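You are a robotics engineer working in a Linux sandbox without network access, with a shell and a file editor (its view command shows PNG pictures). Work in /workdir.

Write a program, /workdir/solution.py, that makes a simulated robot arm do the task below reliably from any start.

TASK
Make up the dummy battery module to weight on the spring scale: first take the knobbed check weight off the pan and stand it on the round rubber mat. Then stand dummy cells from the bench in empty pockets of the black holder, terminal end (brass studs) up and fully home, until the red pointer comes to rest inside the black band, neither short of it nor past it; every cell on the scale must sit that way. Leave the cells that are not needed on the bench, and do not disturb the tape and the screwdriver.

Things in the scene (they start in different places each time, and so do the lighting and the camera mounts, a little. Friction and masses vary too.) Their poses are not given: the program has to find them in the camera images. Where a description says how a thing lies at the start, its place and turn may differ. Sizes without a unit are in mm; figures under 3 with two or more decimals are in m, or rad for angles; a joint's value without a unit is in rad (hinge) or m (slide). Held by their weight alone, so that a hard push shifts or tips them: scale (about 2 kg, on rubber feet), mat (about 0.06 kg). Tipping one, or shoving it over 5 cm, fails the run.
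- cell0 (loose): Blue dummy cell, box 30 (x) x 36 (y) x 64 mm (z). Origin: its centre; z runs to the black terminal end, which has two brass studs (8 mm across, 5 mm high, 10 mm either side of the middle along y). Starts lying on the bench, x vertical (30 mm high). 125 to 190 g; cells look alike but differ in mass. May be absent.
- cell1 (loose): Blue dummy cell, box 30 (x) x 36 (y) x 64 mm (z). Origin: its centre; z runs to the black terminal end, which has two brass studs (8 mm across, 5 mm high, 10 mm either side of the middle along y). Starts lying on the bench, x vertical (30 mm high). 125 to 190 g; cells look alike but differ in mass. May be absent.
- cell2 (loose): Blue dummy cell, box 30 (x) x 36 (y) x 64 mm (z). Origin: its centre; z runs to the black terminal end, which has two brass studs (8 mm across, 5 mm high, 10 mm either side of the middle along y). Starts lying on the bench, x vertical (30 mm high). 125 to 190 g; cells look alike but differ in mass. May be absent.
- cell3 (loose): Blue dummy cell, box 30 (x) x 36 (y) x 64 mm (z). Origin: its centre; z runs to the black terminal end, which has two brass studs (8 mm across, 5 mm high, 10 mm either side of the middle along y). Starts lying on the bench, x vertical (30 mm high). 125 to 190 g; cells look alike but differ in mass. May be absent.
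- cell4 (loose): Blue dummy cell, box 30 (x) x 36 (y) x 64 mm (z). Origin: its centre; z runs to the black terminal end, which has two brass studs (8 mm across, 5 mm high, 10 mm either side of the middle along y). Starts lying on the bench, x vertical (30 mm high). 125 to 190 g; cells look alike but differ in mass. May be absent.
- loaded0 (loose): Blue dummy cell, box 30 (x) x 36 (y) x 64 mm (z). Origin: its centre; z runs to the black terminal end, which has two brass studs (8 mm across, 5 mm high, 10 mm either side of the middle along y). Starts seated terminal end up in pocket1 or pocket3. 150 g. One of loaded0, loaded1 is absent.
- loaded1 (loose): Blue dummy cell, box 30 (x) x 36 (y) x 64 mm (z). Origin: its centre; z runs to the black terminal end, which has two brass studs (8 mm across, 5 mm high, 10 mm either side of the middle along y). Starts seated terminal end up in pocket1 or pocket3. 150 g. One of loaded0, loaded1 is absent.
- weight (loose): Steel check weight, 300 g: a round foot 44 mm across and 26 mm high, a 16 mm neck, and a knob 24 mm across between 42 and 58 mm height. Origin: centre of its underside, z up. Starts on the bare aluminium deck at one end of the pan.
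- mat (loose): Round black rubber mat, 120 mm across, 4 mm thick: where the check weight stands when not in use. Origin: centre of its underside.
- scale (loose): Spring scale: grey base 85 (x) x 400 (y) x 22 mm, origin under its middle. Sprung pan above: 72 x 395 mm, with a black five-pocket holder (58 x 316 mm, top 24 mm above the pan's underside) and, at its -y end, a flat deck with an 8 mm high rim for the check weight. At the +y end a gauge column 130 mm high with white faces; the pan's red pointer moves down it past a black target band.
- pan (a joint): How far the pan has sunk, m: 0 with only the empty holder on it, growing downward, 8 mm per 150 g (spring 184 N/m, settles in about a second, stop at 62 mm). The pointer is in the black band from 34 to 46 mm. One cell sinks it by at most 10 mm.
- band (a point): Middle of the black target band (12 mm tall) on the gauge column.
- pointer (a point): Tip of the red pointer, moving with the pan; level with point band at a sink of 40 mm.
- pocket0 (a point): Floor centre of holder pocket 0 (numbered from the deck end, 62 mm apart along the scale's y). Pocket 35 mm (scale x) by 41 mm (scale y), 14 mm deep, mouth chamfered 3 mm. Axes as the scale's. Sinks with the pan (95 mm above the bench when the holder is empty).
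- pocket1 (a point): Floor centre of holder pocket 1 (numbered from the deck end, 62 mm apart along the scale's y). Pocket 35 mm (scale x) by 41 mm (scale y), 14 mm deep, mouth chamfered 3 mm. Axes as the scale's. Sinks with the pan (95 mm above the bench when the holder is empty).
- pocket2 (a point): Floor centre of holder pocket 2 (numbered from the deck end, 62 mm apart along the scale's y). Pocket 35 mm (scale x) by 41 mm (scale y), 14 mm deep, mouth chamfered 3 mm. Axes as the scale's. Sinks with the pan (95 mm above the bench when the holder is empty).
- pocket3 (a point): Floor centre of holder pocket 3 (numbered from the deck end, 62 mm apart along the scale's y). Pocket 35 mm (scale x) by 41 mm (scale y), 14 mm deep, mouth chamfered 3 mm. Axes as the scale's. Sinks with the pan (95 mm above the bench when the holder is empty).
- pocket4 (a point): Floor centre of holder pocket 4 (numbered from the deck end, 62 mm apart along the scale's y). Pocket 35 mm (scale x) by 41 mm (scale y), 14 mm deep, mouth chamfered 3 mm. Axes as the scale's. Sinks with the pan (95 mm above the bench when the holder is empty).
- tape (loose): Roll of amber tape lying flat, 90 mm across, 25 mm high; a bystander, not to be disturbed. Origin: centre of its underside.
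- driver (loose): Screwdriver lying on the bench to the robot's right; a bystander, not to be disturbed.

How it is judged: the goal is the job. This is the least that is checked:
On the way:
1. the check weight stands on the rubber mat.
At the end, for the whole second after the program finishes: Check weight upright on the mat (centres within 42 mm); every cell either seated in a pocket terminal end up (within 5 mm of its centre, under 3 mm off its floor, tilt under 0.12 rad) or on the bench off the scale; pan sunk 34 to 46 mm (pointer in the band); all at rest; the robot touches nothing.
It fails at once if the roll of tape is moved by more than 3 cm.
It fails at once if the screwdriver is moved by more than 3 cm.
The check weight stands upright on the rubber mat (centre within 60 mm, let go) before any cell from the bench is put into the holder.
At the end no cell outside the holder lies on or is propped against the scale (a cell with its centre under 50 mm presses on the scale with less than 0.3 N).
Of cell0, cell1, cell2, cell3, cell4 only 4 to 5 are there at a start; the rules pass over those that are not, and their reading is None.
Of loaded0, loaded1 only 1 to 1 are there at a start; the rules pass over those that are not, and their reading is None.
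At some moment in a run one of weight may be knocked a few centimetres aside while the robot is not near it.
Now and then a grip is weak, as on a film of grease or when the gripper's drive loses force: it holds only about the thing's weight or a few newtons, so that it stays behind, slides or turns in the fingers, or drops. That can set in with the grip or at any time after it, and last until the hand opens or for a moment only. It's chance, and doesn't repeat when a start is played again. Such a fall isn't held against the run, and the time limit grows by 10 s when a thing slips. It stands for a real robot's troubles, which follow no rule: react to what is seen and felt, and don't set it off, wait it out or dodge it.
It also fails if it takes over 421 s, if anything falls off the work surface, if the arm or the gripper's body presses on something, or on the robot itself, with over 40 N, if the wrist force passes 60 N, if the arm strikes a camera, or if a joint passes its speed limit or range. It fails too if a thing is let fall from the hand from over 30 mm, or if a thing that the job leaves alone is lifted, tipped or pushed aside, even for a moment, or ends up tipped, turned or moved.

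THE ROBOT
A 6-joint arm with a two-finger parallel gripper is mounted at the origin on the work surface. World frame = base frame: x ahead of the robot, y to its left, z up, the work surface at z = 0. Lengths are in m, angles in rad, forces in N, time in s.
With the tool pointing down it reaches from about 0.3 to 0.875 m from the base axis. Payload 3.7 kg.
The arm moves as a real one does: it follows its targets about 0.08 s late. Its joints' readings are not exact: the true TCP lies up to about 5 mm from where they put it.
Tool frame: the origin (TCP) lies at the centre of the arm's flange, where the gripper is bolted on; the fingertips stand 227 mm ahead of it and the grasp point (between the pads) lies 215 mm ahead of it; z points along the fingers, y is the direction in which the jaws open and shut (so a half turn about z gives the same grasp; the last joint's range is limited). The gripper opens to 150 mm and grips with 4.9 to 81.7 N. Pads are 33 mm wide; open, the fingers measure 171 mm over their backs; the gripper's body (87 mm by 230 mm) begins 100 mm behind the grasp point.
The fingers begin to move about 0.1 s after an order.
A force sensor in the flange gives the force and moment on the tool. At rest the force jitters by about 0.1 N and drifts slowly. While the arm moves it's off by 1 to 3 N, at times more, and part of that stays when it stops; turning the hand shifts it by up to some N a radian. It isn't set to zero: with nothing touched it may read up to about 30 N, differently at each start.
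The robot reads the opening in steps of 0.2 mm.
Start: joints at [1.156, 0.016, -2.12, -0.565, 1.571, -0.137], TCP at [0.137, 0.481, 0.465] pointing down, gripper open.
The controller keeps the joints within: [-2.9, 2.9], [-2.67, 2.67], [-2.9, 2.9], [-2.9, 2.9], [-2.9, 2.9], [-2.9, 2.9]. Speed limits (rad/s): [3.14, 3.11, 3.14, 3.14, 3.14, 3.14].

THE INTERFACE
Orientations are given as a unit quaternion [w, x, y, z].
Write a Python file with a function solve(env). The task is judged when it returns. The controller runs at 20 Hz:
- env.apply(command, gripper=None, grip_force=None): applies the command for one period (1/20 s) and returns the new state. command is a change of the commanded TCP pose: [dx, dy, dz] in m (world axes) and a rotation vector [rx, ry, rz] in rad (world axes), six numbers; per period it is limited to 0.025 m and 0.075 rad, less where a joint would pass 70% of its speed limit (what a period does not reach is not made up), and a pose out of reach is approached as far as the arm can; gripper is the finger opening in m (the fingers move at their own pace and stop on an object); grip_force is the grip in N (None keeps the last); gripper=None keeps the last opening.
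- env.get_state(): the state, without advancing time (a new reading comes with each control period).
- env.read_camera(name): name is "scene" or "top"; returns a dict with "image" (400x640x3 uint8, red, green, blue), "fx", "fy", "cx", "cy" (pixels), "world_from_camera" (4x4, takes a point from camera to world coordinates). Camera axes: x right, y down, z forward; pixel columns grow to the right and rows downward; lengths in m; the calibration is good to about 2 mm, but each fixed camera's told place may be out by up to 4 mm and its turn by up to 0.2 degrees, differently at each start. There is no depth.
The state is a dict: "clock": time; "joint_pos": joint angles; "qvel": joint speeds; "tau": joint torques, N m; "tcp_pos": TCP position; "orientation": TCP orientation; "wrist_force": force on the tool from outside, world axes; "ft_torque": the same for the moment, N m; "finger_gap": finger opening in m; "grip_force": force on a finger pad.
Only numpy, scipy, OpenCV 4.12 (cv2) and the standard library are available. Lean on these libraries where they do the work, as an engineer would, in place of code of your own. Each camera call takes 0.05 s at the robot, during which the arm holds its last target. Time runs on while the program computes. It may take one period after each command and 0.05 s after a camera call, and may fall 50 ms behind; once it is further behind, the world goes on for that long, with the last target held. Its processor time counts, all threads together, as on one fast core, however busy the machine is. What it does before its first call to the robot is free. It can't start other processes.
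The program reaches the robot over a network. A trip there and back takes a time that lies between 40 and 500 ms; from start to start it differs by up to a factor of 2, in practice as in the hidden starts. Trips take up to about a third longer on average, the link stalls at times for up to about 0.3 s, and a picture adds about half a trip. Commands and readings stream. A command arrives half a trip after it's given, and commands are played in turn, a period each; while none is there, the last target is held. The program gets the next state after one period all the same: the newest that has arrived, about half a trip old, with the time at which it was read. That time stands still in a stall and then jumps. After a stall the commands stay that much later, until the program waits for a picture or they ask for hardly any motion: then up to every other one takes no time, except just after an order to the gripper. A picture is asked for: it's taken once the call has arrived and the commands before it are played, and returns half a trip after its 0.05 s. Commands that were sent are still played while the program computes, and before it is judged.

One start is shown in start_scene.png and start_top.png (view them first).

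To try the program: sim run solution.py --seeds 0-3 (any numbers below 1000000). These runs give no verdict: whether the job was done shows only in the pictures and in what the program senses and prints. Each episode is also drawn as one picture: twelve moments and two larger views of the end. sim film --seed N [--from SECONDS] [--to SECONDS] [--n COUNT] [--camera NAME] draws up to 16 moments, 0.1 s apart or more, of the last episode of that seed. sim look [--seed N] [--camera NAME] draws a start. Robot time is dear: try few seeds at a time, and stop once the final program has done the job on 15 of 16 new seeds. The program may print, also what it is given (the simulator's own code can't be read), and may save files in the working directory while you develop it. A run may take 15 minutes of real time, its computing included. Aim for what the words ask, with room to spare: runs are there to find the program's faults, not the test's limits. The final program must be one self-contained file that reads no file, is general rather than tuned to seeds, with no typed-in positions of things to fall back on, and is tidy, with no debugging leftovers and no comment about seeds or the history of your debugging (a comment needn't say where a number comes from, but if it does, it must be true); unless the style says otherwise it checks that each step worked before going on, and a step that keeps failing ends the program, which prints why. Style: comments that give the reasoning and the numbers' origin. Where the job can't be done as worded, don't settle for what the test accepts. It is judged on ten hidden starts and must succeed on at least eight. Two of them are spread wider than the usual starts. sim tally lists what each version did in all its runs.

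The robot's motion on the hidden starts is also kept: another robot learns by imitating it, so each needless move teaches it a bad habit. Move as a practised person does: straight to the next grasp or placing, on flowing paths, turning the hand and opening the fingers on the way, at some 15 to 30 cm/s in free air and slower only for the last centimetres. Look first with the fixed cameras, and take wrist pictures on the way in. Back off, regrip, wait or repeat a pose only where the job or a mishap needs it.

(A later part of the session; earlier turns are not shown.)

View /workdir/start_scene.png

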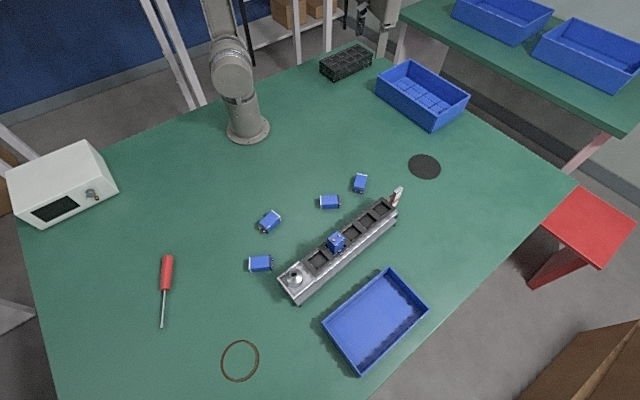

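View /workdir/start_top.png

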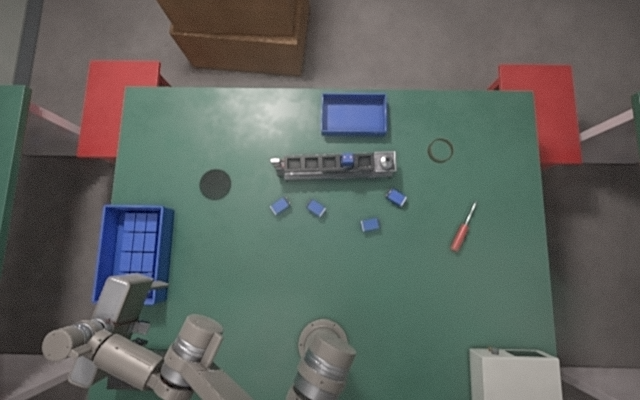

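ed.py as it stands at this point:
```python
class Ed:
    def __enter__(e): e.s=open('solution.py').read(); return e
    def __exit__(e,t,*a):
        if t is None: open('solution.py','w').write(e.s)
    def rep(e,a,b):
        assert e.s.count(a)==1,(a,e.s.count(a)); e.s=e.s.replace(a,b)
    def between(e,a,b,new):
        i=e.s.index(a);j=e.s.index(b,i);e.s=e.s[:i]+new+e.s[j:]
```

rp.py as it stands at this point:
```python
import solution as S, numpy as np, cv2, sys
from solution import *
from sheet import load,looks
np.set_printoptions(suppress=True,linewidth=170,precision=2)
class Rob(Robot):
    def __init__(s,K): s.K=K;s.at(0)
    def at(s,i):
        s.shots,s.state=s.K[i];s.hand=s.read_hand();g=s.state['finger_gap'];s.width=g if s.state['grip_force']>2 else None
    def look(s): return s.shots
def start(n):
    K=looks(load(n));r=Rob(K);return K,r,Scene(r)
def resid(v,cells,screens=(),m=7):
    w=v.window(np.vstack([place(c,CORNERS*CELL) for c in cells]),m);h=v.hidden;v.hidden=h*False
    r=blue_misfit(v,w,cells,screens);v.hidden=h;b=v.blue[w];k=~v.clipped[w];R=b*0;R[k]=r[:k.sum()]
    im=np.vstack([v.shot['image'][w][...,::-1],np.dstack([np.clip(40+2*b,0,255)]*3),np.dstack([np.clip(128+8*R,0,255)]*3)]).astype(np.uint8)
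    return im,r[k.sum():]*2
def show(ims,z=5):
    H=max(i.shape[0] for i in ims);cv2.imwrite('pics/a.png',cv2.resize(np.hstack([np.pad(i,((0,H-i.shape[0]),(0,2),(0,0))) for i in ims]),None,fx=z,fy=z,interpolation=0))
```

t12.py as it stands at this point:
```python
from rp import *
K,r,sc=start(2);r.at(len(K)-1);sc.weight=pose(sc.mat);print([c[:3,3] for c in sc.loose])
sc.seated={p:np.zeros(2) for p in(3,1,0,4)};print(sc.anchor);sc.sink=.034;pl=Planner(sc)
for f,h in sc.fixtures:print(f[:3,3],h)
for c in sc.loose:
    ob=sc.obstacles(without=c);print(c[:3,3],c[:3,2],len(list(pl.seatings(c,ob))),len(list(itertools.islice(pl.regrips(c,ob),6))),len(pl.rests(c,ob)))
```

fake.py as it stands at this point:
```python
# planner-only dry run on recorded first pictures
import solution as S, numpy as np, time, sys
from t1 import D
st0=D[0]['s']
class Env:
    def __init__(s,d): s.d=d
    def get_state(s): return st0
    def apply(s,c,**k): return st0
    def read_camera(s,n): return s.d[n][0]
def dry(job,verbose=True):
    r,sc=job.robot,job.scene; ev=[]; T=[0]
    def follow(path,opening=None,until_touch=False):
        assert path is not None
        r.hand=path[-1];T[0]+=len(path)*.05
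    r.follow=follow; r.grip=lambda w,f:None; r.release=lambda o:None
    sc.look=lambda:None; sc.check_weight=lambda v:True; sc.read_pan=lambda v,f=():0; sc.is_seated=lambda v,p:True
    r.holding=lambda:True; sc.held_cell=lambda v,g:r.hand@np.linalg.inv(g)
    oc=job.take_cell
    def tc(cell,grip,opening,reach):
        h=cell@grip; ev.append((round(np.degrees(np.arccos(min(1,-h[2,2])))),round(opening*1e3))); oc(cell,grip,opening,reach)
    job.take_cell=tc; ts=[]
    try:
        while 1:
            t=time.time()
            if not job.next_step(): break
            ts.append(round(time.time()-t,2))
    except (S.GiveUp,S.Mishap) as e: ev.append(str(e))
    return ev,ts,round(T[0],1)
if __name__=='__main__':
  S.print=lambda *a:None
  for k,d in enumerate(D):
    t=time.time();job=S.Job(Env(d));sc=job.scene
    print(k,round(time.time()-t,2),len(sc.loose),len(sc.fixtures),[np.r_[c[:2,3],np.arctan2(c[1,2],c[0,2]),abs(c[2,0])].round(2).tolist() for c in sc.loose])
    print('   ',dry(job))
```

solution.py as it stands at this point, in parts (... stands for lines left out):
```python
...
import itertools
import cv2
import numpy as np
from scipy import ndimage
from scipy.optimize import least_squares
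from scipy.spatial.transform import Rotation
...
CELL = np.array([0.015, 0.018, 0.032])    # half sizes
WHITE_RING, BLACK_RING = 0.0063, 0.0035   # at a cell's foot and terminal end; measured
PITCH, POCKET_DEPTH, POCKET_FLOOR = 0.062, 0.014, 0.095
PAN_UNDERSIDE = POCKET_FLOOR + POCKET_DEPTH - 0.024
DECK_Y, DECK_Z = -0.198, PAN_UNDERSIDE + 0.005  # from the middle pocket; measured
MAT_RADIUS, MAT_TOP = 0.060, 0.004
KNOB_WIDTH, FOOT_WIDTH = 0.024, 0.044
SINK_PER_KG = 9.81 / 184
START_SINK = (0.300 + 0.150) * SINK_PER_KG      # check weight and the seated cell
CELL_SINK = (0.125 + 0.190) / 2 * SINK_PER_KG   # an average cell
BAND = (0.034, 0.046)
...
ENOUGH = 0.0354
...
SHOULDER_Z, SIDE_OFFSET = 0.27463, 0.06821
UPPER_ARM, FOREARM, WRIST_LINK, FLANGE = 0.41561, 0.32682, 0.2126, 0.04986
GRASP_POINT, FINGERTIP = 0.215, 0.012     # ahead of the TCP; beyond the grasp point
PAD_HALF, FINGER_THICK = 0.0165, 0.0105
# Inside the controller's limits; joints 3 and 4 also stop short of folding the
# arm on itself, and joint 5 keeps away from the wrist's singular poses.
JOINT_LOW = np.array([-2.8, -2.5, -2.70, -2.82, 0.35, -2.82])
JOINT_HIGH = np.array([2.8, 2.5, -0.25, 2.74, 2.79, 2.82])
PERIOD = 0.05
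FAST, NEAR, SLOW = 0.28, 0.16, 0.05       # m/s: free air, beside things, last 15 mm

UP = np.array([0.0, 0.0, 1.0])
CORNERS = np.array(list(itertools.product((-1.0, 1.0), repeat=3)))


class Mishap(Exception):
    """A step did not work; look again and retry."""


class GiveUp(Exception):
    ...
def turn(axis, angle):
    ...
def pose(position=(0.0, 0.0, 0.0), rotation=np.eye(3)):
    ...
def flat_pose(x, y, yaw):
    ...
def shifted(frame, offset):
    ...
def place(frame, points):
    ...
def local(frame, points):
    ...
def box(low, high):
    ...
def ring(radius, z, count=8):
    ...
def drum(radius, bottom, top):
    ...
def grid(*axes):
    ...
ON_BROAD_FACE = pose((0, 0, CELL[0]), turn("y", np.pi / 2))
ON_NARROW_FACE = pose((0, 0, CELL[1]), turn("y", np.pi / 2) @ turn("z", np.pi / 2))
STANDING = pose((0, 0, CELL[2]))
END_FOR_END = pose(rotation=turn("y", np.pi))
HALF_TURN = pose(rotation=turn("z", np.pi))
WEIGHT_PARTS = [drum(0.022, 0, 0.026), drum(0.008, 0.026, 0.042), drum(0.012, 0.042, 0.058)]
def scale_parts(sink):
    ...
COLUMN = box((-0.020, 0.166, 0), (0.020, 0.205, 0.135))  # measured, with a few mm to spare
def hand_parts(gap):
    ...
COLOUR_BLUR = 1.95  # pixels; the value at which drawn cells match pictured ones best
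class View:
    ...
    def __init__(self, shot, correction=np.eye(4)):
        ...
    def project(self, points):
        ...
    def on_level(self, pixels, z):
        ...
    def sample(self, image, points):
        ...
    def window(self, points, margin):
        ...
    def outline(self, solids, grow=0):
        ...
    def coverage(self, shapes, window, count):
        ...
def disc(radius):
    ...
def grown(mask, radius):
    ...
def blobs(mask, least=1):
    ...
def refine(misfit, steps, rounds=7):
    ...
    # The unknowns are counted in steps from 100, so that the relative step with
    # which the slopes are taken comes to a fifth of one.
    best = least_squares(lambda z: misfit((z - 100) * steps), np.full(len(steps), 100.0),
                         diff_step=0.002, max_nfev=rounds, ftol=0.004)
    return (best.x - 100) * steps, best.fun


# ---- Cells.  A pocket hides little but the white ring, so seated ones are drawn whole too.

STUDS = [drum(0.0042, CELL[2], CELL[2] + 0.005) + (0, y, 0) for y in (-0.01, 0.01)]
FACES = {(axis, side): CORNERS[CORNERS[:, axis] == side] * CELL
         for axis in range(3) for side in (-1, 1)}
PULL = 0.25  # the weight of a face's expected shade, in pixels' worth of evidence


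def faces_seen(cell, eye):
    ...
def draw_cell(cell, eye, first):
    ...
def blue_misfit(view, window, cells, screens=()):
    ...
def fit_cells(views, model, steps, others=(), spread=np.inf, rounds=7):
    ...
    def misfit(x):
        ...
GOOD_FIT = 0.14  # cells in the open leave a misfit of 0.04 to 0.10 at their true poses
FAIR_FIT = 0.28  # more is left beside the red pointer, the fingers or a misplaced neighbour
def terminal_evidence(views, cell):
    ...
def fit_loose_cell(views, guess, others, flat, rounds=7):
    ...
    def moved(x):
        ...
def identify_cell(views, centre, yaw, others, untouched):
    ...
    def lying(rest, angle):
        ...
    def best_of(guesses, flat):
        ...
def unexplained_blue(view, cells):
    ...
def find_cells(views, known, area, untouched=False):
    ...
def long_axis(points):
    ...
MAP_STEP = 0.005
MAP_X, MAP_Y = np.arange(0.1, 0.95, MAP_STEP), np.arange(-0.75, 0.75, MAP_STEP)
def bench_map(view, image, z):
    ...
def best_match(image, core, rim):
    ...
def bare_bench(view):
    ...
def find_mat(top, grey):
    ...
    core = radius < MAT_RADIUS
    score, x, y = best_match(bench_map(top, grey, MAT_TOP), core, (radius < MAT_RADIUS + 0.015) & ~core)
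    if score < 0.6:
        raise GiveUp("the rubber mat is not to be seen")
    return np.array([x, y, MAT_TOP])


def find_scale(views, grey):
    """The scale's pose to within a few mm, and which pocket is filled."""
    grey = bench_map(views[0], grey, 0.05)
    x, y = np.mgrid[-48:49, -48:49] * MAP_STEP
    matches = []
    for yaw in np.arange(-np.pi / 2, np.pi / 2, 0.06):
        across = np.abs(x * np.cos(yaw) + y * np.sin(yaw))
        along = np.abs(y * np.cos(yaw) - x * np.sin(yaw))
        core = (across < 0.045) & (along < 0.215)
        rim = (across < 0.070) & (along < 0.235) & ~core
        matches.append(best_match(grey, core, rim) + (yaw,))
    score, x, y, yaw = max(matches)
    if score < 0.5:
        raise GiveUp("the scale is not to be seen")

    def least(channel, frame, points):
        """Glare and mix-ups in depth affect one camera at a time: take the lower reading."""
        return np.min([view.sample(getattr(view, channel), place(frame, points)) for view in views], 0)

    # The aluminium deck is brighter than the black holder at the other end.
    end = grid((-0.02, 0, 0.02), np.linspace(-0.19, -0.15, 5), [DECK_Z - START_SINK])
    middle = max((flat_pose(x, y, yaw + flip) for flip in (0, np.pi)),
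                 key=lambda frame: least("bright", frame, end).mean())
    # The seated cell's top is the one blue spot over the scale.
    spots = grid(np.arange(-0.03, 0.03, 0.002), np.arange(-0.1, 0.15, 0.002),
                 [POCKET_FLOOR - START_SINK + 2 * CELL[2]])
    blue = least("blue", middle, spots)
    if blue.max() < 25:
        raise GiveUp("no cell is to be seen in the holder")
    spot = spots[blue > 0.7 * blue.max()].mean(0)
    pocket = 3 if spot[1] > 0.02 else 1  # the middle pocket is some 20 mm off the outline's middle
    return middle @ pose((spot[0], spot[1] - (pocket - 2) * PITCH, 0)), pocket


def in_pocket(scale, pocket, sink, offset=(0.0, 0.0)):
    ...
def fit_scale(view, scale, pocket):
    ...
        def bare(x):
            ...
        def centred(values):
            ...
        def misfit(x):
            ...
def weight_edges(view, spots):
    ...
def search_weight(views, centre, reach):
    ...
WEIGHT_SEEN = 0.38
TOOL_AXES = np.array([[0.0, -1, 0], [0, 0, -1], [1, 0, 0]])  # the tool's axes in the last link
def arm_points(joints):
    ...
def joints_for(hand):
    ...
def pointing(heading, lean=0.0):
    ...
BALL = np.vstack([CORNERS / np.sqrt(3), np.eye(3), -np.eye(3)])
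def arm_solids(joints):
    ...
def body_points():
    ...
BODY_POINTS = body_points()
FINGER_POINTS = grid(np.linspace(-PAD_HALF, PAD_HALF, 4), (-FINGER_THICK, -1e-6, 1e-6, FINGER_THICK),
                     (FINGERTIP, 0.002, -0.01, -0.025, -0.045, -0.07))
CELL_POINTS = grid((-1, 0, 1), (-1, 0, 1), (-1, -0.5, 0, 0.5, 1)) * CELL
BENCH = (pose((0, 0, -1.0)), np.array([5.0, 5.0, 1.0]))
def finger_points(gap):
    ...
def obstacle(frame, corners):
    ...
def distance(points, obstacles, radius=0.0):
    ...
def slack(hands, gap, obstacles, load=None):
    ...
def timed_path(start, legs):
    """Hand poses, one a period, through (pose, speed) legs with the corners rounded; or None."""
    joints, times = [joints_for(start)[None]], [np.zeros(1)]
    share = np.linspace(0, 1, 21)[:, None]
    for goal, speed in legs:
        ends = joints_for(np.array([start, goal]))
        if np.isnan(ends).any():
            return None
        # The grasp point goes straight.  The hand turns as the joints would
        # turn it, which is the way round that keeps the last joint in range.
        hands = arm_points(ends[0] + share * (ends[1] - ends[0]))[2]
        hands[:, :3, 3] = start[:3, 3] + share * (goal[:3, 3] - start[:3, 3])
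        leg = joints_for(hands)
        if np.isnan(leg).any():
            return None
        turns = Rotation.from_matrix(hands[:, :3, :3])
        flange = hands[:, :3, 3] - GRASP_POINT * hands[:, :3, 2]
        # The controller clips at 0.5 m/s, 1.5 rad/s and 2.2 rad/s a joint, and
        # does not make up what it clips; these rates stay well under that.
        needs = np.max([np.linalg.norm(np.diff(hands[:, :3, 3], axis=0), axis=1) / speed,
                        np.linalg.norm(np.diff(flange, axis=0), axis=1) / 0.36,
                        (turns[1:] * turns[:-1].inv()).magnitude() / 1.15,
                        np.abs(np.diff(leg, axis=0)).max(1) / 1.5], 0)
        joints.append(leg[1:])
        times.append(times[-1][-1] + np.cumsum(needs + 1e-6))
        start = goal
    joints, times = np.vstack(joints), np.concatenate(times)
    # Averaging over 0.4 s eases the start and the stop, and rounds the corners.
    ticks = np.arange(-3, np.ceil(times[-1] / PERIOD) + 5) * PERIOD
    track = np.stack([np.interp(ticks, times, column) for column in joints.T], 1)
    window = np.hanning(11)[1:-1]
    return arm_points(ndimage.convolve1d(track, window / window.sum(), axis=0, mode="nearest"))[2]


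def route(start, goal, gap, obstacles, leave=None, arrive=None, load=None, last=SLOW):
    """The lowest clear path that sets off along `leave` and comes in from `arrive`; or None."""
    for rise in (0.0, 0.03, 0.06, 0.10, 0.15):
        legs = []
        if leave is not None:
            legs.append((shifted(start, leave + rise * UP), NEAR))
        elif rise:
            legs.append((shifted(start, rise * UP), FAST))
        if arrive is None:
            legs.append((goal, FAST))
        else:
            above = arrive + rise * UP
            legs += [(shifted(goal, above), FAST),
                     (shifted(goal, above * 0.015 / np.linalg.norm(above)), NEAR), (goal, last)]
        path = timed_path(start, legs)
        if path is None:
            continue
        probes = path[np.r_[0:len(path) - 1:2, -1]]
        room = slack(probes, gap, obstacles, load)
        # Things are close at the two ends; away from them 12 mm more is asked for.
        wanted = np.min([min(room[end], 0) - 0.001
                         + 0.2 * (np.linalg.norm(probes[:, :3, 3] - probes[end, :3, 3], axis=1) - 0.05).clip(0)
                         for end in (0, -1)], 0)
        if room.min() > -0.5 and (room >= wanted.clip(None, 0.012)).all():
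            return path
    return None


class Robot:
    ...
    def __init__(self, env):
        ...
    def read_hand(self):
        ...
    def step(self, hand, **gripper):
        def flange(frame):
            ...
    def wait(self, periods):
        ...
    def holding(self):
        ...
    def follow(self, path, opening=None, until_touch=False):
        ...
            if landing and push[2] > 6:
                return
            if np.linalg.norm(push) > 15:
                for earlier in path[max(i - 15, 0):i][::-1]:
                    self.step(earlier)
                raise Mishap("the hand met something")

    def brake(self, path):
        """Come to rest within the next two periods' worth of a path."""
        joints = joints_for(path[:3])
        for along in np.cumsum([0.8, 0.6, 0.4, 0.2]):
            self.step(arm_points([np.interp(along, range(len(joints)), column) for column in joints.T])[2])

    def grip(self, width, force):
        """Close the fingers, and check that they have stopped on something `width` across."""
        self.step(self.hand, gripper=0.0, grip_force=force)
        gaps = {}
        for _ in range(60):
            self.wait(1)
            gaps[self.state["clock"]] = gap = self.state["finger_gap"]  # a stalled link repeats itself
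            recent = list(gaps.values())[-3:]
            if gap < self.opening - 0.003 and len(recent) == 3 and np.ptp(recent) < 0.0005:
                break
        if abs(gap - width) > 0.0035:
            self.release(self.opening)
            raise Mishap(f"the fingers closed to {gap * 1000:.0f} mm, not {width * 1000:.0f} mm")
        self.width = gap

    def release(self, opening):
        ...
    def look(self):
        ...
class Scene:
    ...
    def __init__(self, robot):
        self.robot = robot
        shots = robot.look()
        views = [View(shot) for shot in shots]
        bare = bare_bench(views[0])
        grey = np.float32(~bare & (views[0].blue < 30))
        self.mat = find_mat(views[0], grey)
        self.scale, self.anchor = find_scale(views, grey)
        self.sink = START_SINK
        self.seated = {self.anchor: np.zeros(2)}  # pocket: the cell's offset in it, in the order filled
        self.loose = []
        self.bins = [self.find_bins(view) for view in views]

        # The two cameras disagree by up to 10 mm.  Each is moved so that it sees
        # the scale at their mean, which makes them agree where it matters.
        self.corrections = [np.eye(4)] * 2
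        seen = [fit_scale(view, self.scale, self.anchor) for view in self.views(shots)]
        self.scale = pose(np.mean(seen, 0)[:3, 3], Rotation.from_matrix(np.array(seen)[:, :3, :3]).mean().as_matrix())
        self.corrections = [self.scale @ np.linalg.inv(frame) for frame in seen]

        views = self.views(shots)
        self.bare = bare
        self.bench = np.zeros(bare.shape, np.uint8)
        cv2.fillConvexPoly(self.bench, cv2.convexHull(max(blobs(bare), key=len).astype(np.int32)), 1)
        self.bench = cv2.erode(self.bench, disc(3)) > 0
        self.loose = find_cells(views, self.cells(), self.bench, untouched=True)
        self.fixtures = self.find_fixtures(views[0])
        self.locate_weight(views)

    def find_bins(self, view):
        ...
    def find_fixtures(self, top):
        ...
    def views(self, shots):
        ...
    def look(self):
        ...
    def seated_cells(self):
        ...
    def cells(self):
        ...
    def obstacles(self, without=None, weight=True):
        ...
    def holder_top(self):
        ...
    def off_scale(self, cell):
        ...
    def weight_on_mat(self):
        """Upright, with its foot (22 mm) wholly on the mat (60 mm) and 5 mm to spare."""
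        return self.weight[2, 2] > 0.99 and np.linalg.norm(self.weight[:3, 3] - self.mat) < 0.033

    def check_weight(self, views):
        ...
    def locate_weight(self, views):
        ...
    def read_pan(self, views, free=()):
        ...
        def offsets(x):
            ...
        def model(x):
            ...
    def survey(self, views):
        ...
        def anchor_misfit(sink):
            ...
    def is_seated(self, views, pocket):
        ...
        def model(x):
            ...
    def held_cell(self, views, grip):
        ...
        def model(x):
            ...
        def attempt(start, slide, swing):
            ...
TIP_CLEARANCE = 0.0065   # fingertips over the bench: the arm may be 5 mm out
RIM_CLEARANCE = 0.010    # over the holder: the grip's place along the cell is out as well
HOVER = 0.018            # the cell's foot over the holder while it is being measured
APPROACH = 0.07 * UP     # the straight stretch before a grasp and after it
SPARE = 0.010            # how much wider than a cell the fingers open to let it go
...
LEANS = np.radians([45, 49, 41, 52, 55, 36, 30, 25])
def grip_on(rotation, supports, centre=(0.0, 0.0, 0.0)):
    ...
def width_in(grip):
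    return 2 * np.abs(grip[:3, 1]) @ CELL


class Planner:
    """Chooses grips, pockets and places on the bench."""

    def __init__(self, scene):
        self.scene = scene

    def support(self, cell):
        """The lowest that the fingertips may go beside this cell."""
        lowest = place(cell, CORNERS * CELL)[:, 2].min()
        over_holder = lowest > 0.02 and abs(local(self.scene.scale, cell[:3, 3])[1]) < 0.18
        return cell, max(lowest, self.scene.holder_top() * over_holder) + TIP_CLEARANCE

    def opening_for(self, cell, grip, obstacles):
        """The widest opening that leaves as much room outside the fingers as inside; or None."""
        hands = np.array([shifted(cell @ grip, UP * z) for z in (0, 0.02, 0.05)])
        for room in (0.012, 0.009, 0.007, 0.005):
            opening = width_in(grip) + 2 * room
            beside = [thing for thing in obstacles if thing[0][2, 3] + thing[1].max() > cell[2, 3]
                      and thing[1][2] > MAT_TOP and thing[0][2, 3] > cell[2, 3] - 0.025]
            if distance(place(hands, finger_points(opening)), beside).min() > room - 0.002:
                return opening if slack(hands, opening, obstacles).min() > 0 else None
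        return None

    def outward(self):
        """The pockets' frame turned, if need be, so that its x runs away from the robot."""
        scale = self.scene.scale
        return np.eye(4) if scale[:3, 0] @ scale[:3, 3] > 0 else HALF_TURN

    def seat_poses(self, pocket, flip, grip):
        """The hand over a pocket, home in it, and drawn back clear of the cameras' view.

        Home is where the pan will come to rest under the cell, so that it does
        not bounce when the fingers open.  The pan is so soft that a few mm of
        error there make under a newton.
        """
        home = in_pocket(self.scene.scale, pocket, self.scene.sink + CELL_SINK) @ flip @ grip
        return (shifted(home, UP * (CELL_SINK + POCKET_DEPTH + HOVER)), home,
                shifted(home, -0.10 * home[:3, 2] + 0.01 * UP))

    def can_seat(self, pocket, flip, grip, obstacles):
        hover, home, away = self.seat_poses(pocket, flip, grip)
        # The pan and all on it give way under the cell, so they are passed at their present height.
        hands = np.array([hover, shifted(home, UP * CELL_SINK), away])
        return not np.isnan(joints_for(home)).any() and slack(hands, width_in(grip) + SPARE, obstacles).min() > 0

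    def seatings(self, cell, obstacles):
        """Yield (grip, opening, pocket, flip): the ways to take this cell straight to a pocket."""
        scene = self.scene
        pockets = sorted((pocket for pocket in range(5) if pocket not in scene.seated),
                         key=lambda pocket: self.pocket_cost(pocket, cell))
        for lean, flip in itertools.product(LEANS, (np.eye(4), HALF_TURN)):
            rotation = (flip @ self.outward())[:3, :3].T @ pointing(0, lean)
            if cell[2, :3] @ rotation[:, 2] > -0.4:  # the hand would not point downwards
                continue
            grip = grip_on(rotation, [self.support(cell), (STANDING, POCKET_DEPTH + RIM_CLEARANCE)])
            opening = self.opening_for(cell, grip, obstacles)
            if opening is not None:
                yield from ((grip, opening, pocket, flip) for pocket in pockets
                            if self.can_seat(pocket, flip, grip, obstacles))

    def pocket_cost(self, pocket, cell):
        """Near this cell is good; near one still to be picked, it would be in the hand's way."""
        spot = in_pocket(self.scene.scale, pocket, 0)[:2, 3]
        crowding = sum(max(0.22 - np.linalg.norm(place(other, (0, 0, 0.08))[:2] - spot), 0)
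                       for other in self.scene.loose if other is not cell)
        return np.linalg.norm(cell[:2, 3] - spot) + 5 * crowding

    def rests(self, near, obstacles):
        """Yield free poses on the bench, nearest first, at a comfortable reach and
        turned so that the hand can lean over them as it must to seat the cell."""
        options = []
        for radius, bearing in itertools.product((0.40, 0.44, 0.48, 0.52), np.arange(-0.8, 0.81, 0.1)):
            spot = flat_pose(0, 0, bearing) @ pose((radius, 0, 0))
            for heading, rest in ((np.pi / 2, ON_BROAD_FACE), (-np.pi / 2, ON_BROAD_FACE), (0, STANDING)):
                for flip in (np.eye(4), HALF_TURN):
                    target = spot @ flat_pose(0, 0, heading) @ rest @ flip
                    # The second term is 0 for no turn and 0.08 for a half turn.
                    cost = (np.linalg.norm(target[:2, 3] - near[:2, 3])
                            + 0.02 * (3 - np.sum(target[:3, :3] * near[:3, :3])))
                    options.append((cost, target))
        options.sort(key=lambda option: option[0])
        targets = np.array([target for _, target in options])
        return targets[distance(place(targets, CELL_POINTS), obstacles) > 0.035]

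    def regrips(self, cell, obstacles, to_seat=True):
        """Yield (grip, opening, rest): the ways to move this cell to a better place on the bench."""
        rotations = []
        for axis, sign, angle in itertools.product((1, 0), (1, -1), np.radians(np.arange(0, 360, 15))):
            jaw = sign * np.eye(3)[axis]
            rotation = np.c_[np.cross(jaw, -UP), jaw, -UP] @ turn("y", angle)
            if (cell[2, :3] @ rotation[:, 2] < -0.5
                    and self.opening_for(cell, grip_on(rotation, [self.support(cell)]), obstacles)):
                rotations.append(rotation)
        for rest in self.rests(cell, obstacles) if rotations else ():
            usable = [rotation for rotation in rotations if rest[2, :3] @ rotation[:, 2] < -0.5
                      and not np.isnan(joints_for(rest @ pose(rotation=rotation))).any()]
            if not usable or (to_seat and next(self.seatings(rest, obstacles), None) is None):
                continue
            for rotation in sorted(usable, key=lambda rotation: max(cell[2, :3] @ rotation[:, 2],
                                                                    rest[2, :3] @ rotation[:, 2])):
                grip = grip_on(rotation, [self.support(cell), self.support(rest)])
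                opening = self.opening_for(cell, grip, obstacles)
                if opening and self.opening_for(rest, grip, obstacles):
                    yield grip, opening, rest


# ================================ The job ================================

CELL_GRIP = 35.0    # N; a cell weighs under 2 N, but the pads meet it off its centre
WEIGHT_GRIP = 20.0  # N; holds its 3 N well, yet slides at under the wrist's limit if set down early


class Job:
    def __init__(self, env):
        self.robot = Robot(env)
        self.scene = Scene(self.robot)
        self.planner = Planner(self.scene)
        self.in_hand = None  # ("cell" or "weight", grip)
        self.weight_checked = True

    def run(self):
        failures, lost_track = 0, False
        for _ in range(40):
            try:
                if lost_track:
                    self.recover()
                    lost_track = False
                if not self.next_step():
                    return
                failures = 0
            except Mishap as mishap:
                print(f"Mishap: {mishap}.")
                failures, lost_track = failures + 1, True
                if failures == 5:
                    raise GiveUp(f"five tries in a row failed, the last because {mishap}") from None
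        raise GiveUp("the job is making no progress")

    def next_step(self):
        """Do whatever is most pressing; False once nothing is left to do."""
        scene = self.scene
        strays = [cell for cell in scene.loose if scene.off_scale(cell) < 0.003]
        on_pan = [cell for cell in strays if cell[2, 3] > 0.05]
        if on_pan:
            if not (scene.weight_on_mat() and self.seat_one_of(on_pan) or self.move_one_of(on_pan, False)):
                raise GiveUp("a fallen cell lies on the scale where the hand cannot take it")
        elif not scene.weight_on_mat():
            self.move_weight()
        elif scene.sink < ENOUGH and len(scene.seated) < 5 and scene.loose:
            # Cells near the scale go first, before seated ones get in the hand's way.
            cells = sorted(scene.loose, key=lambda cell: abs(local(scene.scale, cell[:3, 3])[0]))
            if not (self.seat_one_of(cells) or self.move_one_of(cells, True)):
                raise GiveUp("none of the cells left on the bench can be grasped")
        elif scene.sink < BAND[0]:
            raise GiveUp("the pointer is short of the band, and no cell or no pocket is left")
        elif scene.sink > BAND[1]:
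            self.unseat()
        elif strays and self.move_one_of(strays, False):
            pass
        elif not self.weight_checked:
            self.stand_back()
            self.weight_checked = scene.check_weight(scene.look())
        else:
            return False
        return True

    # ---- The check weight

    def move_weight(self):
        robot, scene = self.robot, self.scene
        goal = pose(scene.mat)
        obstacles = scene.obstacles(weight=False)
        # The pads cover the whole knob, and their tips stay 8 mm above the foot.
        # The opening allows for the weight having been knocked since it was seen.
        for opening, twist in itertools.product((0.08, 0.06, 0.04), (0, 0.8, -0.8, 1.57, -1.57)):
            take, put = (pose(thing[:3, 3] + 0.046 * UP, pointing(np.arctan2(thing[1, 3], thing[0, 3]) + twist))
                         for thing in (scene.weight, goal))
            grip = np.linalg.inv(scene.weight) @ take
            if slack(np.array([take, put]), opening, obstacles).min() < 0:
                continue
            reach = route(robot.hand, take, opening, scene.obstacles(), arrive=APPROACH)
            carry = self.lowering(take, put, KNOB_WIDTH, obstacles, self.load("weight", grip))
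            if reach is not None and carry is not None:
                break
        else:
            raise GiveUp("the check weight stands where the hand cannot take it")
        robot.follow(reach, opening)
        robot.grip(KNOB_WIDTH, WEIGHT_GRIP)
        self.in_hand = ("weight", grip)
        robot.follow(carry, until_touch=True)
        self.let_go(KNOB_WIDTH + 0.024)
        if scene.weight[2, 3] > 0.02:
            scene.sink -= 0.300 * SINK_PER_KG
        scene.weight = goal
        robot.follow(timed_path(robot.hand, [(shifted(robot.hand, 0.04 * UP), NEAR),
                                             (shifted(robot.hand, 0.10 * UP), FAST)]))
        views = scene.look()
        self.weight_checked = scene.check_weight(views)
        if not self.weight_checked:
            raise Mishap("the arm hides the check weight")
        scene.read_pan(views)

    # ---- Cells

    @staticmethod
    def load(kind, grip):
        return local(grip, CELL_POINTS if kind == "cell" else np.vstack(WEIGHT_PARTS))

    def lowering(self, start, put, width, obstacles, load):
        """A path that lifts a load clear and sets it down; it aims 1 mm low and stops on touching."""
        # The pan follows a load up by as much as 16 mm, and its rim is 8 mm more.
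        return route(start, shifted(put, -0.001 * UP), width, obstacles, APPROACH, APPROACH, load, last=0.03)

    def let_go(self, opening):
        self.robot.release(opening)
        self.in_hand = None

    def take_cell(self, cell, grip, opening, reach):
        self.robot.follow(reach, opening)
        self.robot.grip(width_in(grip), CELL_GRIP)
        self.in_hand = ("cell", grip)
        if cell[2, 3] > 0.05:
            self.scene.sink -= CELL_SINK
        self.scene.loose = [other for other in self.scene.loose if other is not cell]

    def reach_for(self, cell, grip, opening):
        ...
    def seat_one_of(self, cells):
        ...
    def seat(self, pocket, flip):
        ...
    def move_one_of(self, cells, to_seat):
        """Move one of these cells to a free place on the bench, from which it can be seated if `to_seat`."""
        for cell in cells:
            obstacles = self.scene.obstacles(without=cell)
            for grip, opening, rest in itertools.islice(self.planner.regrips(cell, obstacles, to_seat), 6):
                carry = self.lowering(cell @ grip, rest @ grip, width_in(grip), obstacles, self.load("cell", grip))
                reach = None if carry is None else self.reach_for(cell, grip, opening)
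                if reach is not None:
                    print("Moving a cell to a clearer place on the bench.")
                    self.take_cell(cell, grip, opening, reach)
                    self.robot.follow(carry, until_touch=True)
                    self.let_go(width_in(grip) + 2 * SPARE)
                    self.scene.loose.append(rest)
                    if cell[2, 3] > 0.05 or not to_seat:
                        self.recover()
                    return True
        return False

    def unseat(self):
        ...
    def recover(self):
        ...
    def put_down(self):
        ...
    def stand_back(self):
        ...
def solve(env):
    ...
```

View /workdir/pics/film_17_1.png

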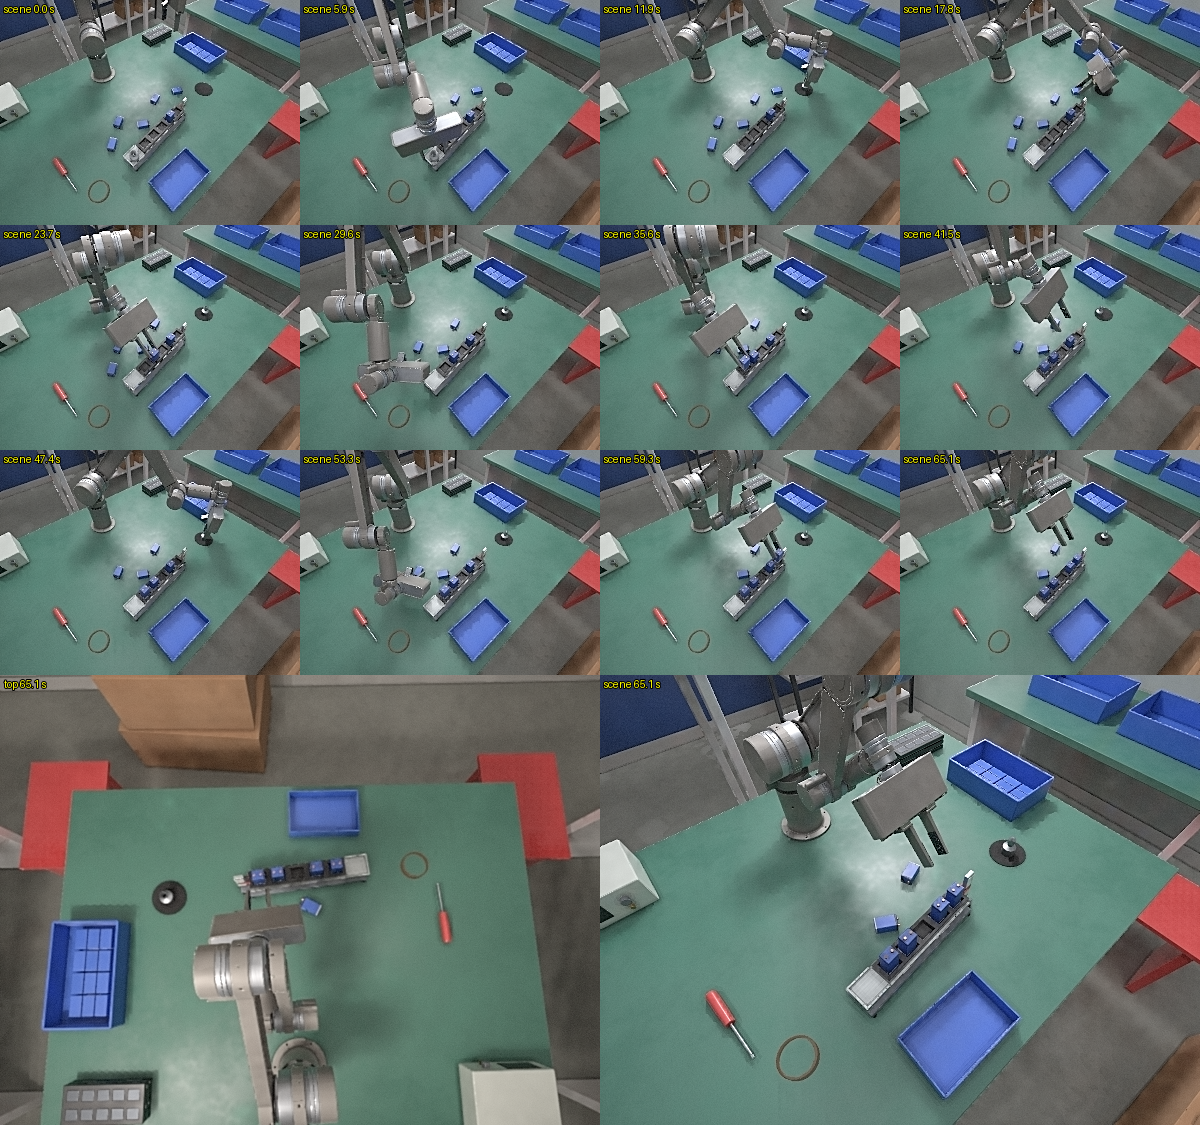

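```bash
cd /workdir; python3 - <<'E'
from ed import Ed
with Ed() as e:
    e.between("        # The grasp point goes straight.","        turns = Rotation.from_matrix(hands",'''        # The hand turns as the joints would turn it, which is the way round that
        # keeps the last joint in range.  The grasp point goes straight, or as
        # nearly straight as the other joints' ranges allow.
        swept = arm_points(ends[0] + share * (ends[1] - ends[0]))[2]
        line = start[:3, 3] + share * (goal[:3, 3] - start[:3, 3])
        for bow in (0.0, 0.5, 1.0):
            hands = pose(line + bow * (swept[:, :3, 3] - line), swept[:, :3, :3])
            leg = joints_for(hands)
            if not np.isnan(leg).any():
                break
        else:
            return None
''')
    e.rep('def route(start, goal, gap, obstacles, leave=None, arrive=None, load=None, last=SLOW):\n    """The lowest clear path that sets off along `leave` and comes in from `arrive`; or None."""',
          'def route(start, goal, gap, obstacles, leave=None, arrive=None, load=None, last=SLOW, via=None):\n    """The lowest clear path that sets off along `leave`, passes the pose `via` and comes\n    in from `arrive`; or None."""')
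    e.rep("        if arrive is None:\n","        if via is not None:\n            legs.append((shifted(via, rise * UP), FAST))\n        if arrive is None:\n")
    e.between("    def follow(","    def brake(",'''    def follow(self, path, opening=None, landing=False):
        """Play a path, setting the fingers on the way.  Stops if the load is lost or the
        hand meets something, which at the end of a `landing` is no mishap."""
        if path is None:
            raise Mishap("there is no clear way for the arm")
        forces = [self.state["wrist_force"]]
        for i, hand in enumerate(path):
            if i == 0 and opening is not None:
                self.opening = opening
                self.step(hand, gripper=opening)
            else:
                self.step(hand)
            if self.width is not None and not self.holding():
                self.brake(path[i:])
                raise Mishap("the load slipped from the fingers")
            # The sensor wanders by a few newtons as the arm moves and turns,
            # so it is compared with its own readings of a second before.
            forces.append(self.state["wrist_force"])
            if np.linalg.norm(forces[-1] - np.median(forces[-25:][:10], axis=0)) > 15:
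                if landing and np.linalg.norm(hand[:3, 3] - path[-1, :3, 3]) < 0.012:
                    return
                for earlier in path[max(i - 15, 0):i][::-1]:
                    self.step(earlier)
                raise Mishap("the hand met something")

''')
    e.s=e.s.replace("until_touch=True","landing=True")
    e.between("CELL_GRIP = 35.0","class Job:","")
    e.rep("def grip(self, width, force):","def grip(self, width):")
    e.rep("grip_force=force)","grip_force=GRIP_FORCE)")
    e.rep("robot.grip(KNOB_WIDTH, WEIGHT_GRIP)","robot.grip(KNOB_WIDTH)")
    e.rep("grip(width_in(grip), CELL_GRIP)","grip(width_in(grip))")
    e.rep("PERIOD = 0.05\n","PERIOD = 0.05\n# N.  Ample for loads of 3 N at most, yet a load set down too hard slides in the\n# fingers before the wrist feels its limit of 60 N.\nGRIP_FORCE = 22.0\n")
    e.between("    def lowering(","    def let_go(",'''    @staticmethod
    def lowering(start, put, width, obstacles, load, via=None):
        """A path that lifts a load clear and sets it down.

        It ends 1.5 mm high.  Pressing home costs some 25 N a mm, and over the
        network the force is felt too late to stop on it.
        """
        return route(start, shifted(put, 0.0015 * UP), width, obstacles, APPROACH, APPROACH, load, via=via)

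''')
    e.rep("""            carry = self.lowering(take, put, KNOB_WIDTH, obstacles, self.load("weight", grip))
""","""            carry = self.lowering(take, put, KNOB_WIDTH, obstacles, self.load("weight", grip),
                                  self.beside_scale(take) if scene.weight[2, 3] > 0.02 else None)
""")
    e.rep("    # ---- Cells\n",'''    def beside_scale(self, hand):
        """A pose off the side of the scale that the mat is on: the weight is carried
        along there, not over the holder and its cell."""
        scale = self.scene.scale
        mat, here = local(scale, self.scene.mat), local(scale, hand[:3, 3])
        spot = (0.09 * np.sign(mat[0]), here[1] + 0.08 * np.sign(mat[1] - here[1]), here[2] + APPROACH[2])
        return pose(place(scale, spot), hand[:3, :3])

    # ---- Cells
''')
    e.rep('''def find_scale(views, grey):''','''def fit_mat(views, mat):
    """Refine the mat's place: where it is darkest just inside its rim, against just outside."""
    spots = mat + grid(*[np.arange(-0.008, 0.0085, 0.001)] * 2, [0])
    contrast = sum(side * np.log(view.sample(view.bright, spots[:, None] + ring(MAT_RADIUS + side * 0.002, 0, 32)) + 10)
                   for view in views for side in (1, -1))
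    return spots[contrast.sum(1).argmax()]


def find_scale(views, grey):''')
    e.rep("        self.bare = bare\n","        self.mat = fit_mat(views, self.mat)\n        self.bare = bare\n")
    e.rep('''with its foot (22 mm) wholly on the mat (60 mm) and 5 mm to spare."""''','''with its foot (22 mm in radius) wholly on the mat (60 mm) and 3 mm to spare."""''')
    e.rep("- self.mat) < 0.033","- self.mat) < 0.035")
s=open('fake.py').read().replace("until_touch","landing").replace("lambda w,f:None","lambda w:None");open('fake.py','w').write(s)
E
cat > t12.py <<'E'
from rp import *
from fake import dry
K,r,sc=start(2);r.at(len(K)-1);sc.weight=pose(sc.mat)
sc.seated={p:np.zeros(2) for p in(3,1,0,4)};sc.sink=.034;sc.loose=[sc.loose[0],sc.loose[3]]
job=Job.__new__(Job);job.robot,job.scene,job.planner,job.weight_checked=r,sc,Planner(sc),True
print(joints_for(r.hand))
orr=S.route
def rt(*a,**k):
    p=orr(*a,**k);print('route',a[0][:3,3],a[1][:3,3],joints_for(a[1]),None if p is None else (len(p),p[:,2,3].max().round(3)));return p
S.route=rt
print(dry(job))
E
python3 t12.py
```

```text
[ 0.06  0.85 -2.7  -2.69  1.61 -0.05]
route [ 0.5  -0.05  0.03] [ 0.4  -0.04  0.03] [-0.58  0.51 -2.61 -1.28  2.03 -2.11] (38, np.float64(0.096))
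route [0.51 0.11 0.19] [ 0.5  -0.05  0.03] [-0.5   0.74 -2.48 -1.63  2.09 -1.59] (42, np.float64(0.188))
Moving a cell to a clearer place on the bench.
route [ 0.4  -0.03  0.03] [ 0.59 -0.    0.14] [-0.22  0.95 -2.46 -2.52  1.8  -0.27] (59, np.float64(0.153))
route [ 0.4  -0.04  0.03] [ 0.4  -0.03  0.03] [ 0.24  0.66 -2.5  -1.23  0.78 -1.08] (53, np.float64(0.093))
Pocket 2 filled; the pan has sunk 42.4 mm.
([(30, 60), (49, 60)], [0.28, 0.04], 11.7)
```

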